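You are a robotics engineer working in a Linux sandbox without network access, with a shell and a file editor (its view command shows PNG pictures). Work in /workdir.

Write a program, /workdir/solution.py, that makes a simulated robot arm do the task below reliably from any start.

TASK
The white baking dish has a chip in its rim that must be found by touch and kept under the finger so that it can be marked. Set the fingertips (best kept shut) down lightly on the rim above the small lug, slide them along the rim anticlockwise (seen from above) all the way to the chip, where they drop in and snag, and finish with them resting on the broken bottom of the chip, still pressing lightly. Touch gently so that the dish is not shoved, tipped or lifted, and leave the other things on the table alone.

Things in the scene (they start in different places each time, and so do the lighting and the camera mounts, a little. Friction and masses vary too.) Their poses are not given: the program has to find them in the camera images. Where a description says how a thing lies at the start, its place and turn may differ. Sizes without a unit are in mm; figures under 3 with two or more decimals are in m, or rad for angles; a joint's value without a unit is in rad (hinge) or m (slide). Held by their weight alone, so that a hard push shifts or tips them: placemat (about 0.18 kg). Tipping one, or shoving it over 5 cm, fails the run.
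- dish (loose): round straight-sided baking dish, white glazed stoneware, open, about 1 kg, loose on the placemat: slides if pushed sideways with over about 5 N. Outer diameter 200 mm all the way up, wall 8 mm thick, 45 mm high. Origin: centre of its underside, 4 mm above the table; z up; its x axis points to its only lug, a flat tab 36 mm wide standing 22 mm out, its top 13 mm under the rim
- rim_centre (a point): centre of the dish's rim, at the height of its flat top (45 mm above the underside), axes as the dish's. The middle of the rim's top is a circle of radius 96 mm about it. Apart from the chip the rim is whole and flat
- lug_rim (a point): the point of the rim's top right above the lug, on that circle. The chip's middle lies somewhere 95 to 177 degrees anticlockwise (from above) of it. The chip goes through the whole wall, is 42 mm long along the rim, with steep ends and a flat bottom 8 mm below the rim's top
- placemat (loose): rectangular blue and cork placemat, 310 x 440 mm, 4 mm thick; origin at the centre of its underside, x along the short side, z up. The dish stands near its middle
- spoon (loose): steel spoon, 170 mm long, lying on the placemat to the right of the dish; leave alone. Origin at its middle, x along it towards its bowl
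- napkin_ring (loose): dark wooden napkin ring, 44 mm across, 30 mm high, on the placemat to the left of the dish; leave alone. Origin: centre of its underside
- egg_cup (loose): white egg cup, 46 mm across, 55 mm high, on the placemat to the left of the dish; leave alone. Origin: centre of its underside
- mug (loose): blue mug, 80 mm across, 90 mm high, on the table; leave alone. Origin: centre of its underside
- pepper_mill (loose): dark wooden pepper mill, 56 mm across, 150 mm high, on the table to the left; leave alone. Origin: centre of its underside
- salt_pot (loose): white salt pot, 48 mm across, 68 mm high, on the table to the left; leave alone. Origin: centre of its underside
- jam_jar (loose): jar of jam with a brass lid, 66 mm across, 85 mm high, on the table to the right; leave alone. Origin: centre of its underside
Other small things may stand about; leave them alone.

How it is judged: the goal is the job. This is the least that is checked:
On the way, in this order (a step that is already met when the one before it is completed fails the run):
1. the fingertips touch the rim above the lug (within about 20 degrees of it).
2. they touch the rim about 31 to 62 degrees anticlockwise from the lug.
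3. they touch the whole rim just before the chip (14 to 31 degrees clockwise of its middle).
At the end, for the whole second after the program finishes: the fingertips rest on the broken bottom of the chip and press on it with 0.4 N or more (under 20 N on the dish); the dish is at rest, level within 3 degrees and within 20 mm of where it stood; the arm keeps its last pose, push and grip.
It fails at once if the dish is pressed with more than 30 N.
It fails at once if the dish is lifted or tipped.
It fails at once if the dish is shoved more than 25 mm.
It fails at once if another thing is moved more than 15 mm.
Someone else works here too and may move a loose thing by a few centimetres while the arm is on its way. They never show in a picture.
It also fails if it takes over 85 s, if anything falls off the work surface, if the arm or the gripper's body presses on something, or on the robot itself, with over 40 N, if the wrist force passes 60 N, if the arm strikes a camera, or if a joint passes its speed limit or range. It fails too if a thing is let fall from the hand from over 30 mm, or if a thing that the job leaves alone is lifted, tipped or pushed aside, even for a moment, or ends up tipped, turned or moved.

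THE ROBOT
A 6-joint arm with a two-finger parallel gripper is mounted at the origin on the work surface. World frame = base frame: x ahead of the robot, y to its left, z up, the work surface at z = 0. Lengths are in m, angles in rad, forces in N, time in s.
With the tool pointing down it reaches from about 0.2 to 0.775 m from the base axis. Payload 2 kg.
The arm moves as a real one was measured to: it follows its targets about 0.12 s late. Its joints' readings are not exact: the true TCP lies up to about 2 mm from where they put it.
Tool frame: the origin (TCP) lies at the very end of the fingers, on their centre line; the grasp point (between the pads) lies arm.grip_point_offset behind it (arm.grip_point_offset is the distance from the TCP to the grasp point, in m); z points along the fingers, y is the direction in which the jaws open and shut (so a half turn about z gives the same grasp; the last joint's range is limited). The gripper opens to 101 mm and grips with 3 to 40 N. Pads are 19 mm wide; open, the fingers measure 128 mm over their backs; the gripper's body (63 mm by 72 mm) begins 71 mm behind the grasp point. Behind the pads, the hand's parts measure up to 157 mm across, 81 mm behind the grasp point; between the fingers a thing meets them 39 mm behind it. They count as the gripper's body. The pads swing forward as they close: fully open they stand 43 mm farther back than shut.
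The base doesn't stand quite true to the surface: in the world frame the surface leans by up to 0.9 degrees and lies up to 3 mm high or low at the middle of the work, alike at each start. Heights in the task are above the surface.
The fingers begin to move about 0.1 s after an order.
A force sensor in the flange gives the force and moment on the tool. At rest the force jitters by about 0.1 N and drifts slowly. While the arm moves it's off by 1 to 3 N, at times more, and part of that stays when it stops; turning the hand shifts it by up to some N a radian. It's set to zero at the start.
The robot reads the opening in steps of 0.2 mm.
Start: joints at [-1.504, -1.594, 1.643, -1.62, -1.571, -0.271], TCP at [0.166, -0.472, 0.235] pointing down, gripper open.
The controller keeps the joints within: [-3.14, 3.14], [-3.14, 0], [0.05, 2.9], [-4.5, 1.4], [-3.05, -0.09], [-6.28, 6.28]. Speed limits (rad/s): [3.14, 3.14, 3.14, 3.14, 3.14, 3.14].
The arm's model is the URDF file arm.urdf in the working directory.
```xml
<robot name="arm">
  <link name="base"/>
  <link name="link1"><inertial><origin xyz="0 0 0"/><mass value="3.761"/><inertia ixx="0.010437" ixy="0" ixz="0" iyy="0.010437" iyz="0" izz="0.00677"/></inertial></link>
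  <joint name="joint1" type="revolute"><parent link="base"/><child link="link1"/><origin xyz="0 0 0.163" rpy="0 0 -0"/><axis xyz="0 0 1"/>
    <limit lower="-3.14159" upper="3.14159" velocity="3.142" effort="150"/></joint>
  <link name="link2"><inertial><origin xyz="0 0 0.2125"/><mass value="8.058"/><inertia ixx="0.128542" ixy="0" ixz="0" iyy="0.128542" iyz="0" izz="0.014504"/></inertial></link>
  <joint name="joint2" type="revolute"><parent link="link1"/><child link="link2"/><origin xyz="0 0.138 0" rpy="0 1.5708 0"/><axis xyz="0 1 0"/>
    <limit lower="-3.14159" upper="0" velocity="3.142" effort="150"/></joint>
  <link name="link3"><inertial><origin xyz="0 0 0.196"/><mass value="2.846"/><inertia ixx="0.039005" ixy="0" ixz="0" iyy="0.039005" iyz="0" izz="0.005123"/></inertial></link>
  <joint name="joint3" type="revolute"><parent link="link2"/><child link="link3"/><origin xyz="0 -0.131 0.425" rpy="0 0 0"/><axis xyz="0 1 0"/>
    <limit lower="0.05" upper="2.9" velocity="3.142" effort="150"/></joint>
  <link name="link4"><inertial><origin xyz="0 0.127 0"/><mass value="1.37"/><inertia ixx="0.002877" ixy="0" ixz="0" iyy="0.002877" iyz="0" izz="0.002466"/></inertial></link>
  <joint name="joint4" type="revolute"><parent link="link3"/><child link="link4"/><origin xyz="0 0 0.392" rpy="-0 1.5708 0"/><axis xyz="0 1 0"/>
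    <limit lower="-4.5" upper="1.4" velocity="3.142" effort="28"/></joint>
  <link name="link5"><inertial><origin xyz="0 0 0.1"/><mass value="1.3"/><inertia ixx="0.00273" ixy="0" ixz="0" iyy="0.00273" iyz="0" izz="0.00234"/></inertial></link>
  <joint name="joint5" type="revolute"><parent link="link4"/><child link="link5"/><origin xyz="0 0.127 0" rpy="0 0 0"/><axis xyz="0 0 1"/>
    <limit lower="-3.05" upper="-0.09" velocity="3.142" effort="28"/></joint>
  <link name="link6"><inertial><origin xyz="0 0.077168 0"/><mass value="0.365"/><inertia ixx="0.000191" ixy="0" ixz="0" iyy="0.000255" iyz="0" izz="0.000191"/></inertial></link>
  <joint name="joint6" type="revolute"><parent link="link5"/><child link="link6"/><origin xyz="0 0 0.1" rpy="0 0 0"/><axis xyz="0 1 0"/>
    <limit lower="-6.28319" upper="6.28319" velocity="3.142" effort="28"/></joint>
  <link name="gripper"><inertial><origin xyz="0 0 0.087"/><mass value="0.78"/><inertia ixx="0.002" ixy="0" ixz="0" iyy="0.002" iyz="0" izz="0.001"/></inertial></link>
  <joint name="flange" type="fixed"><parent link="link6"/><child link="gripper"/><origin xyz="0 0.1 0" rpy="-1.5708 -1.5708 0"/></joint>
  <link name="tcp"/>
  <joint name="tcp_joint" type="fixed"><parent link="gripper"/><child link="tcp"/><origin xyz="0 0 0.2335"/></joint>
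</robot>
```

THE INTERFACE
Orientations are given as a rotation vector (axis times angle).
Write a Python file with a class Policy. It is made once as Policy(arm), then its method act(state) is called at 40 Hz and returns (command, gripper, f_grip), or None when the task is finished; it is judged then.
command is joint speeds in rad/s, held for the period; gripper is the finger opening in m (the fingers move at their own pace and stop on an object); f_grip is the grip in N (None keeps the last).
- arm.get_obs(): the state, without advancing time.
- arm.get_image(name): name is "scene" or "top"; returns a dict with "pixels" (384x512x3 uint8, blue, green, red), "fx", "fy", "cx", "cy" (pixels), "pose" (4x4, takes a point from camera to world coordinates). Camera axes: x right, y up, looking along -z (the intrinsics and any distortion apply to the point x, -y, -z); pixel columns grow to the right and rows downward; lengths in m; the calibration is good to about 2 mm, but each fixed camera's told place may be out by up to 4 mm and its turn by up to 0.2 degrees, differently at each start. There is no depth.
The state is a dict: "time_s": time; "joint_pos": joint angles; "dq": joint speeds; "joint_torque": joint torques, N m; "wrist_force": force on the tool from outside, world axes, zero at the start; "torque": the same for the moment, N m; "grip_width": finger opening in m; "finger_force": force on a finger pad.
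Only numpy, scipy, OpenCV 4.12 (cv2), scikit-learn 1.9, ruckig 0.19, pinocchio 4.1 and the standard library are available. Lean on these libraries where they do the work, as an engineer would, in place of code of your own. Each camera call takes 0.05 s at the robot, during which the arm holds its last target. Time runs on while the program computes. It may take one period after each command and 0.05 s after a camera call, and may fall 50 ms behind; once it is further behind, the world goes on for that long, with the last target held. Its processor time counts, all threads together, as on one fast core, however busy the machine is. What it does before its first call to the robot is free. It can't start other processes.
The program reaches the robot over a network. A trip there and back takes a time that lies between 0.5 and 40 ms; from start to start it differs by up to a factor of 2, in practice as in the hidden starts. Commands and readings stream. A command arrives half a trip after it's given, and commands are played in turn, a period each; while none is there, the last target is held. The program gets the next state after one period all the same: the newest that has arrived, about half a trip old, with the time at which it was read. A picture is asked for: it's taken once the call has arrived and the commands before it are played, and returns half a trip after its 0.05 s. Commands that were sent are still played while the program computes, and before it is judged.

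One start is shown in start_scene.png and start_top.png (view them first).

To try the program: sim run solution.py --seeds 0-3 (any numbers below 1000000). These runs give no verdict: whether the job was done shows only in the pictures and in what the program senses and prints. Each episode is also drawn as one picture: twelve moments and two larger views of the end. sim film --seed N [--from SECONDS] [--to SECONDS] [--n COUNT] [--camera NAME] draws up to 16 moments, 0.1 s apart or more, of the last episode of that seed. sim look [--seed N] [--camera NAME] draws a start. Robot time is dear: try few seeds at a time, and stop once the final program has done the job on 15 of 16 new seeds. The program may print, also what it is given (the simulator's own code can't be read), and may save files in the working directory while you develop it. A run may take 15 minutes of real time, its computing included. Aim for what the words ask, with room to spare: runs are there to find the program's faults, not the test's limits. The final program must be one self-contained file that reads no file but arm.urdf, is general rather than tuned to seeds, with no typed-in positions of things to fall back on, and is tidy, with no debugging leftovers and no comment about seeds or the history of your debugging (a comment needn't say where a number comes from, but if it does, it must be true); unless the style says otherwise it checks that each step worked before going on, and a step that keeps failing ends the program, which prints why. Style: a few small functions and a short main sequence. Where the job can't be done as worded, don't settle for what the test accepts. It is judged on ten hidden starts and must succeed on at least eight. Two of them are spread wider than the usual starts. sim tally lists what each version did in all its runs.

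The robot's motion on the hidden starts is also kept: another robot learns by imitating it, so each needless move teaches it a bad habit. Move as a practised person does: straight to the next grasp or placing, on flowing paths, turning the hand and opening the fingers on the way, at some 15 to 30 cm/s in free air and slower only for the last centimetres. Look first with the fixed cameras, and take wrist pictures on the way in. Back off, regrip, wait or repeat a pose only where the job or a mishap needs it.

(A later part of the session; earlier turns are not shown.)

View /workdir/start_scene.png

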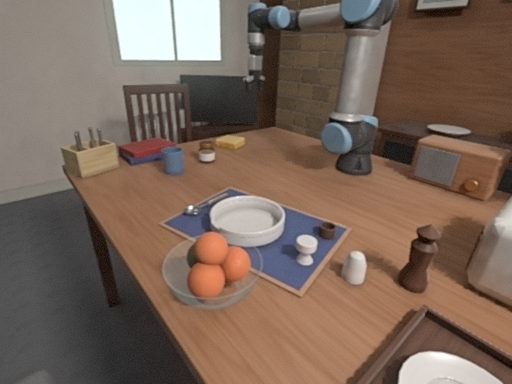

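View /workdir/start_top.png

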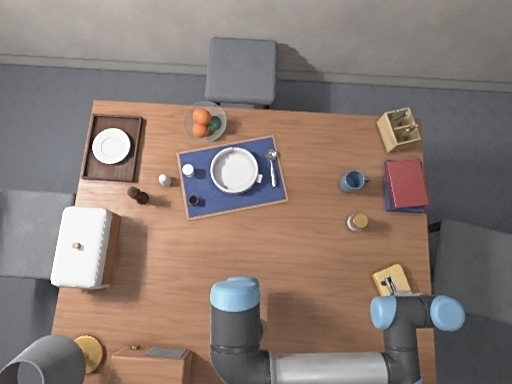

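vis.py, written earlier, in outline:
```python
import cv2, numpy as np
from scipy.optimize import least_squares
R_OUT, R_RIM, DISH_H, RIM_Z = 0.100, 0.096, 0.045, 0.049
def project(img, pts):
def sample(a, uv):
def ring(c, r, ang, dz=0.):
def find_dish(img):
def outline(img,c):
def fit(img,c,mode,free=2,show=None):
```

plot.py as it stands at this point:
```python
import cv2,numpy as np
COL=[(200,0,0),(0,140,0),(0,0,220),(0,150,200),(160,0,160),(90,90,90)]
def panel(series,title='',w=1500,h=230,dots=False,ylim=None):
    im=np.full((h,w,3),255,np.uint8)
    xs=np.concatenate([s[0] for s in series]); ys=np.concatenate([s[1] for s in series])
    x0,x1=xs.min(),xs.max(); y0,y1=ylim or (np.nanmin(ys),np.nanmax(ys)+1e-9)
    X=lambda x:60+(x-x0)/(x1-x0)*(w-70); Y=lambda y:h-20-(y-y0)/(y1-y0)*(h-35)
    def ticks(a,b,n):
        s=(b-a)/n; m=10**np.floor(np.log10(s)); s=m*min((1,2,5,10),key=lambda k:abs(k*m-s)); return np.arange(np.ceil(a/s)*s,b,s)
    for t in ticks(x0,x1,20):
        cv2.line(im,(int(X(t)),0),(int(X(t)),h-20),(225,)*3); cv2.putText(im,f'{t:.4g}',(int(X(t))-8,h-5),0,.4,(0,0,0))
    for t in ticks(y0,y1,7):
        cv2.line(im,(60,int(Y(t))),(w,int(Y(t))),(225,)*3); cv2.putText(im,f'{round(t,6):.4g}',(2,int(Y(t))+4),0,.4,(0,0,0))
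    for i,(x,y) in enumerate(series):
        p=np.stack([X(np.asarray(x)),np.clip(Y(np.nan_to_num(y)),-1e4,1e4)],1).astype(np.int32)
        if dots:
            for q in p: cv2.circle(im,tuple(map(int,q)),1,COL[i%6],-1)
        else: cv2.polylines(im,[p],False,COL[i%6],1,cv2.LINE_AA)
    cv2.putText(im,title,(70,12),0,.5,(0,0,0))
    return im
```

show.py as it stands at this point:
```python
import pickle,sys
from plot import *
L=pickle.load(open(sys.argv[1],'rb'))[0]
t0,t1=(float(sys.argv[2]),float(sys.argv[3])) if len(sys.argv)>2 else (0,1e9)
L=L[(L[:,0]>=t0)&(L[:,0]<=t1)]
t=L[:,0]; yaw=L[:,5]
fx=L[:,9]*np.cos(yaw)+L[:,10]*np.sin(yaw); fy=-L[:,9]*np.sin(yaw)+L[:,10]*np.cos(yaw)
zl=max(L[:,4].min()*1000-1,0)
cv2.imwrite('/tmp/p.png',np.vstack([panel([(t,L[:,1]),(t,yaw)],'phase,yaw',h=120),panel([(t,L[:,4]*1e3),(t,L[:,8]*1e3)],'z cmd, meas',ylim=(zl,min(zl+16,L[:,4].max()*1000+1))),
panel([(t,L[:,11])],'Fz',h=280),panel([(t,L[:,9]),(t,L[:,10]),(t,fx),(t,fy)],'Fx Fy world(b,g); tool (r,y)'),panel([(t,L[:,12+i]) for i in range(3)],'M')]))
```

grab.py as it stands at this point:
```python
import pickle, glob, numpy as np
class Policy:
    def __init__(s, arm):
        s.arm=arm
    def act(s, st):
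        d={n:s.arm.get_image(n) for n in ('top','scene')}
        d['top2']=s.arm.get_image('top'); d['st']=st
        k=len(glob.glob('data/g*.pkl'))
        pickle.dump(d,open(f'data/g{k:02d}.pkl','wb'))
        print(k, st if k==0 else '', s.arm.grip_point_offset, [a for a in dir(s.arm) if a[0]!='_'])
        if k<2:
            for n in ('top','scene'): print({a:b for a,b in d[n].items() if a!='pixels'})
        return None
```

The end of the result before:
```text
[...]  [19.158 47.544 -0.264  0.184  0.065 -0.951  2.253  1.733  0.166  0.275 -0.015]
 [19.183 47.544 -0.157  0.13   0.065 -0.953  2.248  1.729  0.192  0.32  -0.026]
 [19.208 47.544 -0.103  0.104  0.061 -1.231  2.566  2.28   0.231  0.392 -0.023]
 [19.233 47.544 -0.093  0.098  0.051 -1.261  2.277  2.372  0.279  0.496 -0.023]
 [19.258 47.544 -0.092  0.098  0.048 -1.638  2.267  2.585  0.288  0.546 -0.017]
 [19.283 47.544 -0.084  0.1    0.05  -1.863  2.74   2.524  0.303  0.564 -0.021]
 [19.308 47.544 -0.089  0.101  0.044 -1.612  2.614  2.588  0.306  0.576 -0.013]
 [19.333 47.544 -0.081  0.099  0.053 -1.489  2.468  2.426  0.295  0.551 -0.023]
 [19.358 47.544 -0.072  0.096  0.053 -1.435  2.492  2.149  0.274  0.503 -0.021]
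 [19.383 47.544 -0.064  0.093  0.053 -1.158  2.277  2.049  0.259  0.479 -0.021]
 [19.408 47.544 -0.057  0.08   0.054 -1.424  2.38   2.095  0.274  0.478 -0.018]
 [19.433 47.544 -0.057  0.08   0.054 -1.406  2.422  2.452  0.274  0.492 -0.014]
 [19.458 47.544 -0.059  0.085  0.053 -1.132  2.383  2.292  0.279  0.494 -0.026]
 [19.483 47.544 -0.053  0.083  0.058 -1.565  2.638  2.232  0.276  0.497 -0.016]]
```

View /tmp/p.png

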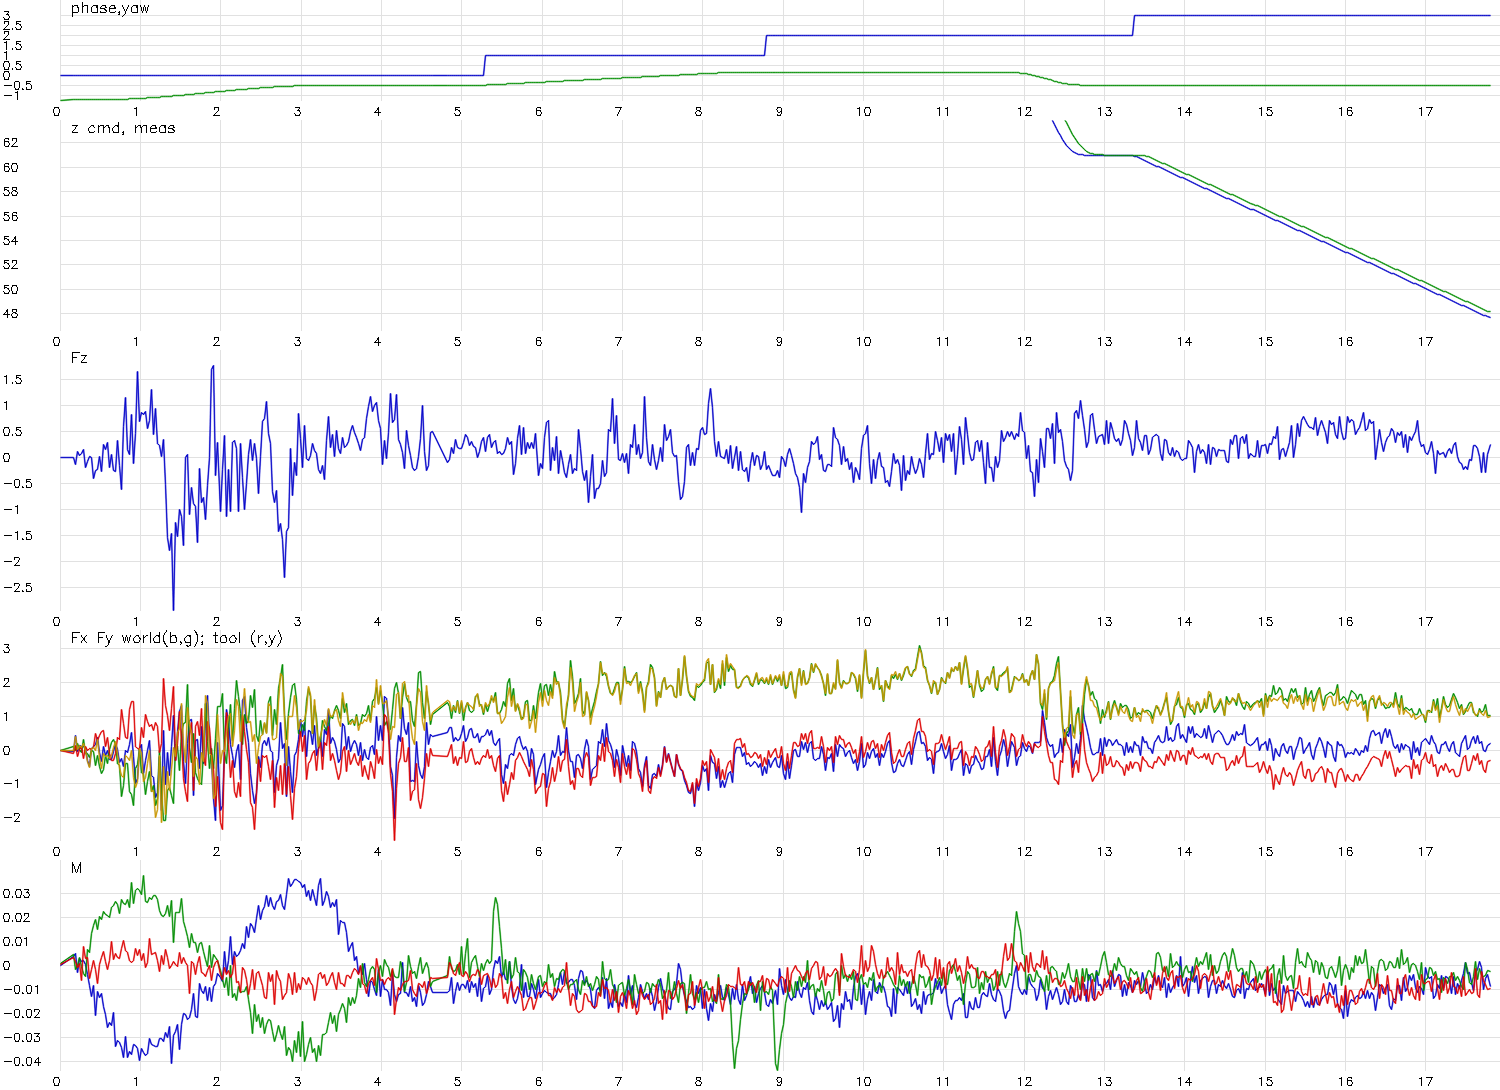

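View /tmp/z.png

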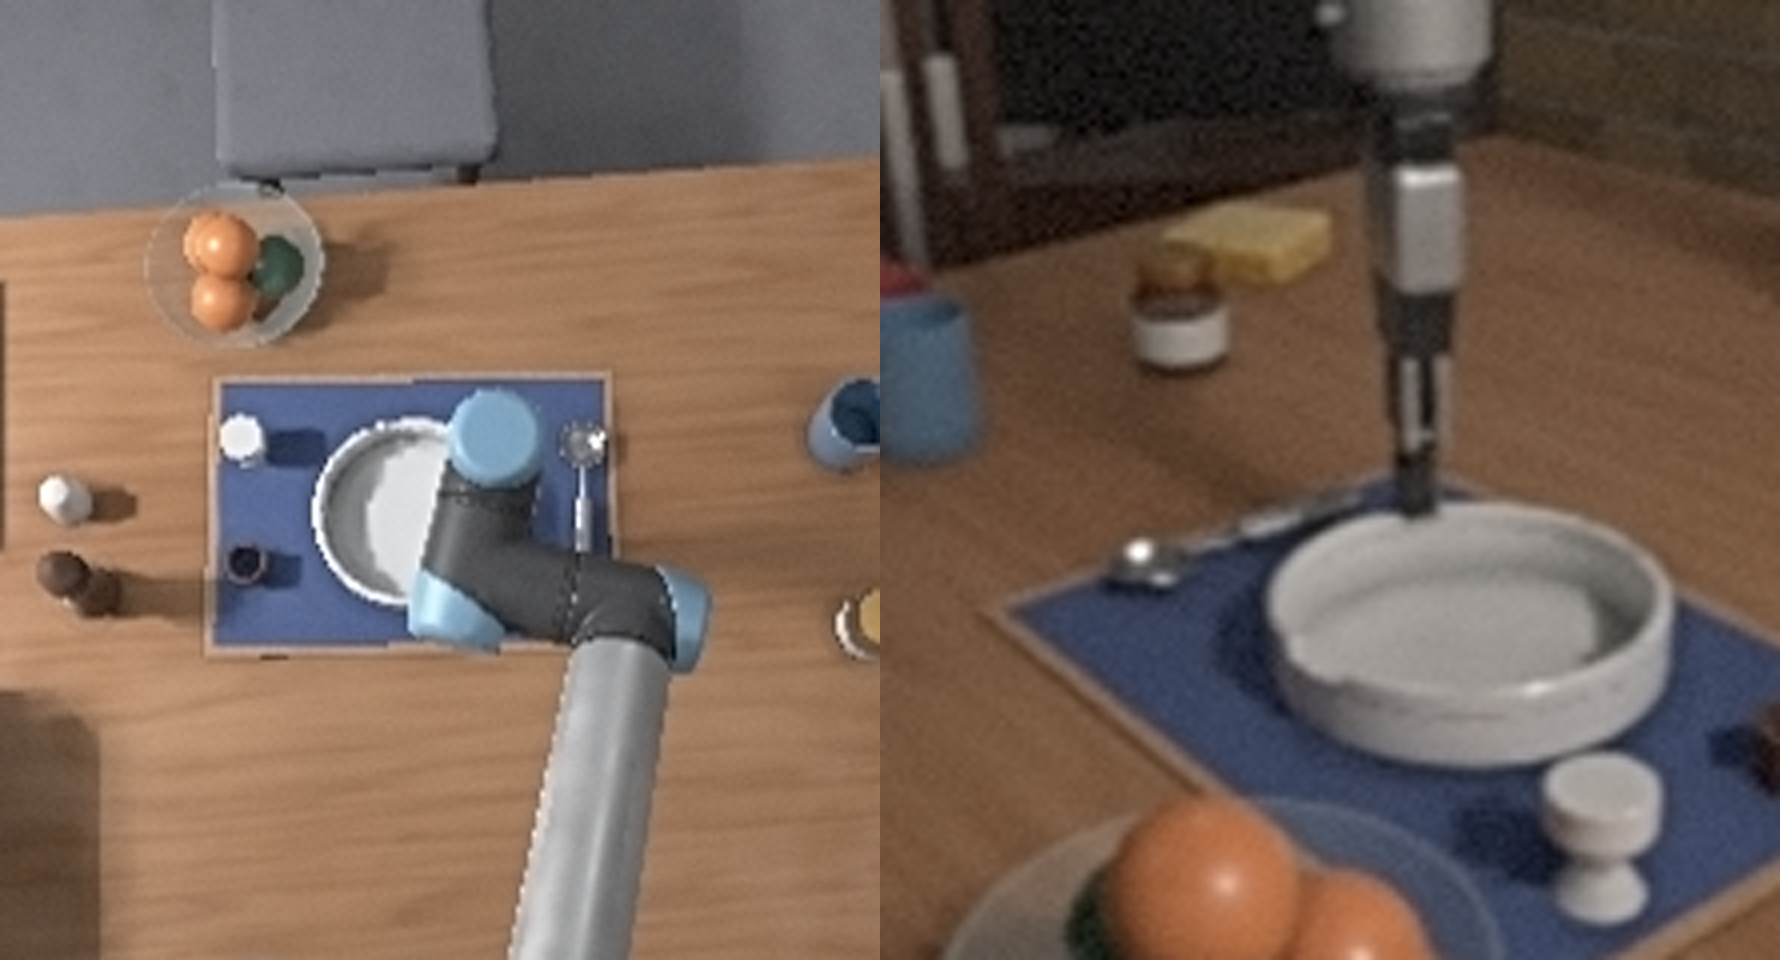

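```bash
cd /workdir; cat > exp2.py <<'E'
exec(open('exp1.py').read())
def main(s):
    s.q=s.st['joint_pos'].copy(); s.p,R=s.fk(s.q); s.yaw=np.arctan2(R[1,0],R[0,0])
    sc=s.arm.get_image('scene'); p=np.array([.6,.4,.24]); d=sc['pose'][:2,3]-p[:2]; a=np.arctan2(d[1],d[0])
    yield from s.move(p,a-np.pi/2,3.5); yield from s.hold(.3); s.im['a']=[s.arm.get_image('scene') for _ in range(3)]
    yield from s.move(p,a,1.3); yield from s.hold(.3); s.im['b']=[s.arm.get_image('scene') for _ in range(3)]
Policy.main=main
E
sim run exp2.py --seeds 6; python3 -c "
import pickle
from vis import *
L,im=pickle.load(open('data/e01.pkl','rb'))
T=[]
for k in 'ab':
    i=im[k][0]; p=np.array([.6,.4,.24]); uv=project(i,p); u,v=uv.astype(int); print(uv,((p-i['pose'][:3,3])@i['pose'][:3,2])/i['fx'])
    f=np.mean([j['pixels'] for j in im[k]],0).astype(np.uint8)
    t=cv2.resize(f[v-55:v+15,u-30:u+30],None,fx=14,fy=14,interpolation=2)
    for y in np.arange(-.02,.021,.01):
        w=(project(i,p+y*i['pose'][:3,0])-[u-30,v-55]+.5)*14; cv2.circle(t,tuple(map(int,w)),3,(0,0,255),-1)
    T.append(t)
cv2.imwrite('/tmp/z.png',np.hstack(T))"
```

View /tmp/z.png

```text
seed 6: ran (7.12 s)
  peaks (forces smoothed over 0.04 s; joint_speed as a share of its limit): {'wrist_N': 0.91, 'joint_speed': 0.7}
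seed 6 drawn, picture: /workdir/pics/film_14_6.png
1 run
[379.50530939 178.32112065] -0.0017748837369017747
[379.50530939 178.32112065] -0.0017748837369017747
```

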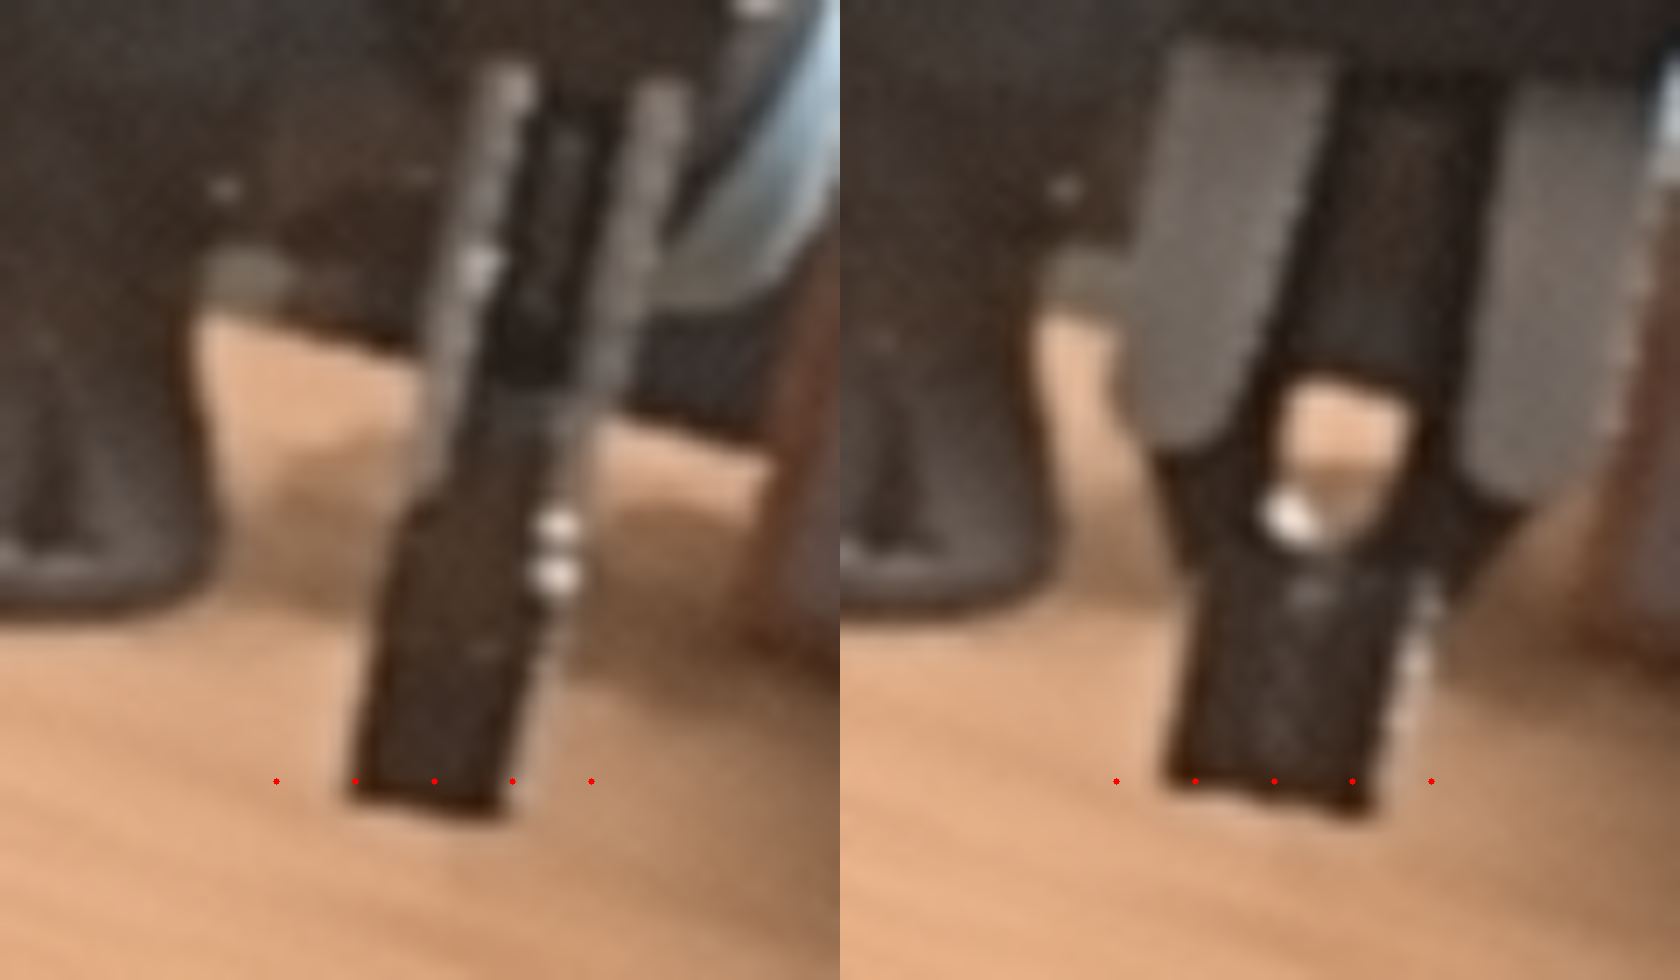

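```bash
cd /workdir; cat > solution.py <<'E'
"""Find the chip in a baking dish's rim by touch and keep the fingertips pressed into it.

The fixed cameras give the dish's centre and its lug. The shut fingertips, their long side
kept across the rim, are set down above the lug and slid anticlockwise under a light load
until they drop into the chip and snag on its far end.
"""
import cv2
import numpy as np
import pinocchio as pin
from ruckig import InputParameter, Ruckig, Trajectory
from scipy.interpolate import BPoly
from scipy.optimize import least_squares

DT = 0.025
UP = np.array([0.0, 0.0, 1.0])

# Dish and fingertips, m
OUTER_RADIUS, RIM_RADIUS, DISH_HEIGHT, RIM_Z = 0.100, 0.096, 0.045, 0.049
LUG_DEPTH, CHIP_DEPTH, CHIP_LENGTH, TIP_LENGTH = 0.013, 0.008, 0.042, 0.019
CHIP_SECTOR = np.radians([80, 200])  # where, from the lug, the tips can drop in

# Motion, m and m/s
LOOK_HEIGHT, CREEP_HEIGHT, SEARCH_DEPTH = 0.045, 0.006, 0.009
TRAVEL_SPEED, LOOK_SPEED, SLIDE_SPEED, CREEP_SPEED = 0.28, 0.05, 0.025, 0.004

# Touch
LEVER = 0.335  # wrist moment per sideways force at the tips, m
DRAG, PRESS = 1.6, 2.5  # friction held while sliding and push held at rest, N
GAIN = 0.0002  # yielding speed per force error, m/s/N


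class Failed(Exception):
    """A step did not work; the message says why."""


# ---------------------------------------------------------------- vision

def ring(centre, radius, angle, height=0.0):
    """Points at a radius, angle and height about a centre (arguments broadcast)."""
    offset = np.broadcast_arrays(radius * np.cos(angle), radius * np.sin(angle), height)
    return centre + np.stack(offset, -1)


def project(image, points):
    """Pixel positions of world points."""
    x, y, z = np.moveaxis((points - image["pose"][:3, 3]) @ image["pose"][:3, :3], -1, 0)
    return np.stack([image["cx"] - image["fx"] * x / z, image["cy"] + image["fy"] * y / z], -1)


def sample(values, pixels):
    """Interpolate a picture at a 2-D array of pixel positions."""
    return cv2.remap(values, pixels.astype(np.float32), None, cv2.INTER_LINEAR)


def whiteness(image):
    """Near 1 on white glaze, lit or shaded; about 0.5 or less on coloured and dark things."""
    b, g, r = cv2.split(image["pixels"].astype(np.float32))
    return cv2.min(cv2.min(b, g), r) / np.maximum(cv2.max(cv2.max(b, g), r), 70.0)


def spot_dish(top):
    """Rough rim centre: the white disc of the dish's size with the blue mat around it."""
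    step = 0.005
    x, y = np.mgrid[0.1:0.95:step, -0.65:0.65:step]
    plane = np.stack([x, y, np.full_like(x, RIM_Z)], -1)
    pixels = project(top, plane)
    b, g, r = cv2.split(sample(top["pixels"], pixels).astype(np.float32))
    blue = ((b > 1.25 * r) & (b > 1.1 * g)).astype(np.float32)
    white = np.clip((sample(whiteness(top), pixels) - 0.6) / 0.25, 0, 1)
    radius = step * np.hypot(*np.mgrid[-26:27, -26:27])
    disc, around = radius < OUTER_RADIUS, (radius > OUTER_RADIUS) & (radius < 0.13)
    score = (cv2.filter2D(white, -1, disc / disc.sum())
             * cv2.filter2D(blue, -1, around / around.sum()))
    if score.max() < 0.3:
        raise Failed("no dish in the top picture")
    return plane[np.unravel_index(score.argmax(), score.shape)]


def outline(image, centre):
    """The dish's silhouette: offsets from the rim centre and outward normals in the picture."""
    angle = np.radians(np.arange(0, 360, 4))
    wall = ring(np.zeros(3), 1.0, angle)
    faces_camera = wall @ (image["pose"][:3, 3] - centre) > OUTER_RADIUS
    offsets = OUTER_RADIUS * wall - np.outer(faces_camera, DISH_HEIGHT * UP)
    ahead = offsets + 0.001 * np.cross(UP, wall)
    du, dv = (project(image, centre + ahead) - project(image, centre + offsets)).T
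    return offsets, np.stack([-dv, du], -1) / np.hypot(du, dv)[:, None]


def fit_dish(image, guess, reach):
    """Rim centre whose silhouette lies best on the picture's edges, within reach of a guess."""
    white = whiteness(image)
    offsets, normals = outline(image, guess)
    shifts = np.mgrid[-reach:reach:0.005, -reach:reach:0.005, 0:1].reshape(3, -1).T
    pixels = project(image, guess + shifts[:, None] + offsets[::2])
    contrast = sample(white, pixels - 1.5 * normals[::2]) - sample(white, pixels + 1.5 * normals[::2])
    centre = guess + shifts[np.clip(contrast, 0, 0.3).sum(1).argmax()]

    across = np.linspace(-3, 3, 25)
    for _ in range(2):
        offsets, normals = outline(image, centre)
        pixels = project(image, centre + offsets)
        profile = sample(white, pixels[:, None] + across[:, None] * normals[:, None])
        fall = profile[:, :-4] - profile[:, 4:]
        peak = np.clip(fall - 0.6 * fall.max(1, keepdims=True), 1e-9, None)
        edges = pixels + normals * (peak @ across[2:-2] / peak.sum(1))[:, None]
        seen = fall.max(1) > 0.06

        def misfit(xy):
            error = project(image, np.append(xy, RIM_Z) + offsets) - edges
            return np.where(seen, (error * normals).sum(1), 3.0)

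        fit = least_squares(misfit, centre[:2], loss="cauchy", f_scale=0.4, x_scale=0.001)
        centre = np.append(fit.x, RIM_Z)
    if np.mean(np.abs(fit.fun) < 0.8) < 0.45:
        raise Failed("the dish's outline is not clear in the picture")
    return centre


def find_lug(image, centre):
    """The lug's bearing, and its contrast with the mat beside and beyond it."""
    angle = np.radians(np.arange(360))
    brightness = image["pixels"].min(2).astype(np.float32) / 255 * whiteness(image)

    def patch(radii, degrees):
        radius, turn = (a.reshape(-1, 1) for a in np.meshgrid(radii, np.radians(degrees)))
        return sample(brightness, project(image, ring(centre, radius, angle + turn, -LUG_DEPTH))).mean(0)

    tab = [0.110, 0.114, 0.118]
    surround = [patch(tab, [-19, -16, -13]), patch(tab, [13, 16, 19]), patch([0.130, 0.134], [-6, 0, 6])]
    contrast = patch(tab, np.arange(-8, 9, 2)) - np.mean(surround, 0)
    return angle[contrast.argmax()], contrast.max()


class Dish:
    """The dish's rim centre and lug bearing, as the two fixed cameras give them."""

    def __init__(self, arm):
        self.arm = arm
        top = arm.get_image("top")
        in_top = fit_dish(top, spot_dish(top), 0.015)
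        self.lug, contrast = find_lug(top, in_top)
        if contrast < 0.1:
            raise Failed("no lug in the top picture")
        self.in_scene = fit_dish(arm.get_image("scene"), in_top, 0.03)
        self.centre = (2 * in_top + self.in_scene) / 3  # the slanting view is the less exact

    def follow(self):
        """Look again past the arm, follow the dish if someone has moved it, and say whether so."""
        shift = fit_dish(self.arm.get_image("scene"), self.in_scene, 0.08) - self.in_scene
        if np.linalg.norm(shift) < 0.004:
            return False
        self.in_scene, self.centre = self.in_scene + shift, self.centre + shift
        return True

    def above_lug(self, height):
        return ring(self.centre, RIM_RADIUS, self.lug, height)


# ---------------------------------------------------------------- arm

class Hand:
    """The shut, downward-pointing hand: its target pose and what it feels."""

    def __init__(self):
        self.model = pin.buildModelFromUrdf("arm.urdf")
        self.data = self.model.createData()
        self.frame = self.model.getFrameId("tcp")
        self.state = self.joints = None
        self.zero = np.zeros(3)

    def update(self, state):
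        self.state = state
        if self.joints is None:
            self.joints = np.array(state["joint_pos"])
            self.target, rotation = self.pose(self.joints)
            self.yaw = np.arctan2(rotation[1, 0], rotation[0, 0])

    def pose(self, joints):
        pin.framesForwardKinematics(self.model, self.data, joints)
        placement = self.data.oMf[self.frame]
        return placement.translation.copy(), placement.rotation.copy()

    def position(self):
        """Where the joint readings put the tips."""
        return self.pose(np.array(self.state["joint_pos"]))[0]

    def force(self):
        """Force on the tips. Its sideways part comes from the moment, which is far less noisy."""
        moment = self.state["torque"]
        return np.array([-moment[1] / LEVER, moment[0] / LEVER, self.state["wrist_force"][2]]) - self.zero

    def command(self, target, yaw):
        """The command that brings the target to this pose in one period."""
        wanted = pin.rpy.rpyToMatrix(np.pi, 0.0, yaw)
        joints = self.joints.copy()
        for _ in range(2):
            position, rotation = self.pose(joints)
            jacobian = pin.computeFrameJacobian(self.model, self.data, joints, self.frame, pin.LOCAL_WORLD_ALIGNED)
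            joints += np.linalg.solve(jacobian, np.r_[target - position, pin.log3(wanted @ rotation.T)])
        speeds = (joints - self.joints) / DT
        self.joints, self.target, self.yaw = joints, target, yaw
        return speeds, 0.0, 10.0

    def along_rim(self, centre, speed, climb):
        """The command for one period of moving anticlockwise and upward, turning with the rim."""
        turn = speed * DT / RIM_RADIUS
        target = centre + pin.exp3(turn * UP) @ (self.target - centre) + climb * DT * UP
        return self.command(target, self.yaw + turn)

    def drag(self, centre):
        """The force that opposes anticlockwise sliding."""
        tangent = np.cross(UP, self.target - centre) / RIM_RADIUS
        return -self.force() @ tangent


def fly(hand, via, goal, yaw, start_speed, end_speed):
    """Sweep along the Bezier curve shaped by the via points, turning the hand on the way."""
    curve = BPoly(np.array([hand.target, *via, goal])[:, None], [0, 1])
    grid = np.linspace(0, 1, 400)
    arc = np.r_[0, np.linalg.norm(np.diff(curve(grid), axis=0), axis=1).cumsum()]
    plan, profile = InputParameter(1), Trajectory(1)
    plan.current_velocity, plan.target_velocity = [start_speed], [end_speed]
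    plan.target_position = [arc[-1]]
    plan.max_velocity, plan.max_acceleration, plan.max_jerk = [TRAVEL_SPEED], [0.4], [2.0]
    Ruckig(1).calculate(plan, profile)
    start_yaw, steps = hand.yaw, int(np.ceil(profile.duration / DT))
    for phase in np.arange(1, steps + 1) / steps:
        distance = profile.at_time(phase * profile.duration)[0][0]
        yield hand.command(curve(np.interp(distance, arc, grid)),
                           start_yaw + (yaw - start_yaw) * phase ** 2 * (3 - 2 * phase))


# ---------------------------------------------------------------- steps

def creep_down(hand, lowest):
    """Sink slowly until the tips touch; False if they reach the lowest height first."""
    free = []
    while hand.target[2] > lowest:
        hand.zero = hand.zero + hand.force() if not free else hand.zero
        force = hand.force()
        if len(free) > 6 and (force[2] > 1.2 or np.hypot(*force[:2]) > 0.3):
            yield hand.command(np.append(hand.target[:2], hand.position()[2] - 0.00005), hand.yaw)
            return True
        free.append(force + hand.zero)
        hand.zero = np.median(free[-20:], axis=0)
        yield hand.command(hand.target - CREEP_SPEED * DT * UP, hand.yaw)
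    return False


def set_down(hand, dish):
    """Fly to the rim above the lug and touch it, following the dish if it is moved meanwhile."""
    for _ in range(3):
        yaw = hand.yaw + (dish.lug - hand.yaw) % np.pi - np.pi / 2  # jaws' axis across the rim
        over = dish.above_lug(LOOK_HEIGHT)
        crest = np.append(over[:2], max(hand.target[2], over[2] + 0.02))
        yield from fly(hand, [crest], over, yaw, 0.0, LOOK_SPEED)
        dish.follow()
        near = dish.above_lug(CREEP_HEIGHT)
        yield from fly(hand, [hand.target - 0.01 * UP, near + 0.025 * UP], near, yaw, LOOK_SPEED, CREEP_SPEED)
        touched = yield from creep_down(hand, RIM_Z - SEARCH_DEPTH)
        if not dish.follow() and touched:
            return
    raise Failed("could not set the fingertips down on the rim")


def slide_to_chip(hand, dish):
    """Slide along the rim at a steady drag until it gives way; return the place where it did."""
    travelled = speed = slope = lost = 0.0
    while travelled < CHIP_SECTOR[1] * RIM_RADIUS:
        drag = hand.drag(dish.centre)
        if drag > 0.3:
            lost, edge = 0.0, hand.position()
        else:
            lost += DT
        if lost > 0.3 and travelled > CHIP_SECTOR[0] * RIM_RADIUS:
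            return edge
        speed = min(speed + 0.04 * DT, SLIDE_SPEED)
        error = (drag - DRAG) * speed / SLIDE_SPEED
        slope += GAIN * error * DT * 0.8 / SLIDE_SPEED
        travelled += speed * DT
        yield hand.along_rim(dish.centre, speed, GAIN * error + slope * speed)
    raise Failed("no chip was felt")


def drop_in(hand, dish, edge):
    for i in range(20):
        yield hand.along_rim(dish.centre, 0.008 * (1 - i / 20), -0.01)
    touched = yield from creep_down(hand, edge[2] - CHIP_DEPTH - 0.003)
    for i in range(400):
        drag = hand.drag(dish.centre)
        if drag > 3.5:
            break
        yield hand.along_rim(dish.centre, 0.004, GAIN * (hand.force()[2] - 1.5))
    for i in range(40):
        yield hand.along_rim(dish.centre, -0.0008 * hand.drag(dish.centre), GAIN * (hand.force()[2] - PRESS))


def find_chip(arm, hand):
    """The main sequence."""
    dish = Dish(arm)
    yield from set_down(hand, dish)
    edge = yield from slide_to_chip(hand, dish)
    yield from drop_in(hand, dish, edge)


class Policy:
    def __init__(self, arm):
        self.hand = Hand()
        self.steps = find_chip(arm, self.hand)

    def act(self, state):
        self.hand.update(state)
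        try:
            return next(self.steps, None)
        except Failed as reason:
            print("Stopped:", reason)
            return None
E
cat > dev.py <<'E'
exec(open('solution.py').read())
import pickle,glob
_P=Policy
class Arm:
    def __init__(s,a): s.a=a; s.ims=[]; s.t=0
    def get_image(s,n):
        i=s.a.get_image(n); s.ims.append((s.t,n,i)); return i
class Policy(_P):
    def __init__(s,arm):
        s.A=Arm(arm); super().__init__(s.A); s.log=[]; s.names=[]; s.tail=None; s.dish=None; s.dl=None
    def act(s,st):
        s.A.t=st['time_s']; h=s.hand
        if s.tail is None:
            r=super().act(st)
            if r is None: s.tail=12; s.A.get_image('scene')
        else: h.update(st)
        g=s.steps; nm=[]
        if g.gi_frame is not None: s.dish=g.gi_frame.f_locals.get('dish')
        while g is not None and g.gi_frame is not None: nm.append(g.gi_code.co_name); g=g.gi_yieldfrom
        nm='/'.join(nm[1:])
        if not s.names or s.names[-1][1]!=nm: s.names.append((round(st['time_s'],2),nm))
        if s.dish is not None:
            dl=(np.round(s.dish.centre[:2]*1e3,1).tolist(),round(np.degrees(s.dish.lug)))
            if dl!=s.dl: print('t',round(st['time_s'],2),'dish',dl); s.dl=dl
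        s.log.append(np.r_[st['time_s'],len(s.names),h.target,h.yaw,h.position(),st['wrist_force'],st['torque'],h.force(),s.dish.centre if s.dish else np.zeros(3),s.dish.lug if s.dish else 0,st['joint_pos']])
        if s.tail is not None:
            s.tail-=1
            if s.tail>0: return np.zeros(6),0.,10.
            f=f"data/r{len(glob.glob('data/r*')):03d}.pkl"
            pickle.dump((np.array(s.log),s.A.ims,s.names),open(f,'wb')); print(f,s.names)
            return None
        return r
E
cat > show.py <<'E'
import pickle,sys
from plot import *
def load(k):
    L,ims,names=pickle.load(open(f'data/r{int(k):03d}.pkl','rb')); return L,ims,names
def plots(k,t0=0,t1=1e9,w=1500):
    L,ims,names=load(k)
    if t0<0: t0+=L[-1,0]
    L=L[(L[:,0]>=t0)&(L[:,0]<=t1)]
    t=L[:,0]; r=L[:,6:8]-L[:,18:20]; r/=np.linalg.norm(r,axis=1)[:,None]; tg=np.c_[-r[:,1],r[:,0]]
    drag=-(L[:,15:17]*tg).sum(1); rad=(L[:,15:17]*r).sum(1)
    s=np.unwrap(np.arctan2(r[:,1],r[:,0]))*96; c=L[:,2:4]-L[:,18:20]; sc=np.unwrap(np.arctan2(c[:,1],c[:,0]))*96
    zl=L[:,4].min()*1000-.5
    return np.vstack([panel([(t,s-s[-1]),(t,sc-sc[-1])],f'{k} arc mm',h=150,w=w),panel([(t,L[:,4]*1e3),(t,L[:,8]*1e3)],'z cmd, meas',ylim=(zl,min(zl+14,L[:,4].max()*1000+.5)),w=w),
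    panel([(t,L[:,17]),(t,drag),(t,rad)],'Fz, drag, radial',h=330,w=w),panel([(t,L[:,14])],'Mz',h=110,w=w)])
if __name__=='__main__':
    ks=sys.argv[1].split(','); a=[float(x) for x in sys.argv[2:]]
    if len(ks)==1: im=plots(ks[0],*a)
    else:
        P=[plots(k,*a,w=950) for k in ks]
        if len(P)%2: P.append(P[0]*0)
        im=np.vstack([np.hstack(P[i:i+2]) for i in range(0,len(P),2)])
    cv2.imwrite('/tmp/p.png',im)
E
cat > tv.py <<'E'
import pickle,time
from solution import *
np.set_printoptions(precision=1,suppress=True)
for k in range(12):
    d=pickle.load(open(f'data/g{k:02d}.pkl','rb')); t=time.time()
    c0=spot_dish(d['top']); c=fit_dish(d['top'],c0,.015); l=find_lug(d['top'],c); s=fit_dish(d['scene'],c,.03); t1=time.time()
    s2=fit_dish(d['scene'],c+[.03,-.04,0],.08); t2=time.time()
    print(k,c*1e3,(s-c)*1e3,(s2-s)*1e3,round(np.degrees(l[0])),round(l[1],2),round(t1-t,3),round(t2-t1,3))
E
python3 tv.py
```

```text
0 [585.3  78.6  49. ] [-10.   -4.8   0. ] [0. 0. 0.] 203 0.76 0.233 0.018
1 [579.  170.7  49. ] [ 7.5 -4.2  0. ] [0. 0. 0.] 216 0.63 0.121 0.032
2 [571.6  54.3  49. ] [-4.   6.3  0. ] [-0.  0.  0.] 241 0.55 0.092 0.017
3 [657.6  -8.9  49. ] [-0.3  5.2  0. ] [-0. -0.  0.] 273 0.61 0.09 0.019
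4 [553.3 -35.4  49. ] [-0.5 -0.   0. ] [ 0. -0.  0.] 157 0.64 0.093 0.014
5 [674.1  31.1  49. ] [2.7 0.7 0. ] [-0.  0.  0.] 105 0.67 0.089 0.02
6 [467.7  55.7  49. ] [1.5 0.9 0. ] [0. 0. 0.] 270 0.51 0.092 0.014
7 [469.6 141.8  49. ] [-4.4  0.7  0. ] [0. 0. 0.] 351 0.61 0.091 0.019
8 [551.1 158.   49. ] [0.5 4.7 0. ] [0. 0. 0.] 80 0.68 0.095 0.016
9 [513.3  96.   49. ] [-7.7  2.7  0. ] [-0.  -0.1  0. ] 177 0.72 0.096 0.023
10 [ 505.1 -152.    49. ] [-1.6  3.4  0. ] [0. 0. 0.] 338 0.49 0.097 0.015
11 [499.3 104.7  49. ] [ 3.2 -0.6  0. ] [-0. -0.  0.] 87 0.75 0.069 0.016
```

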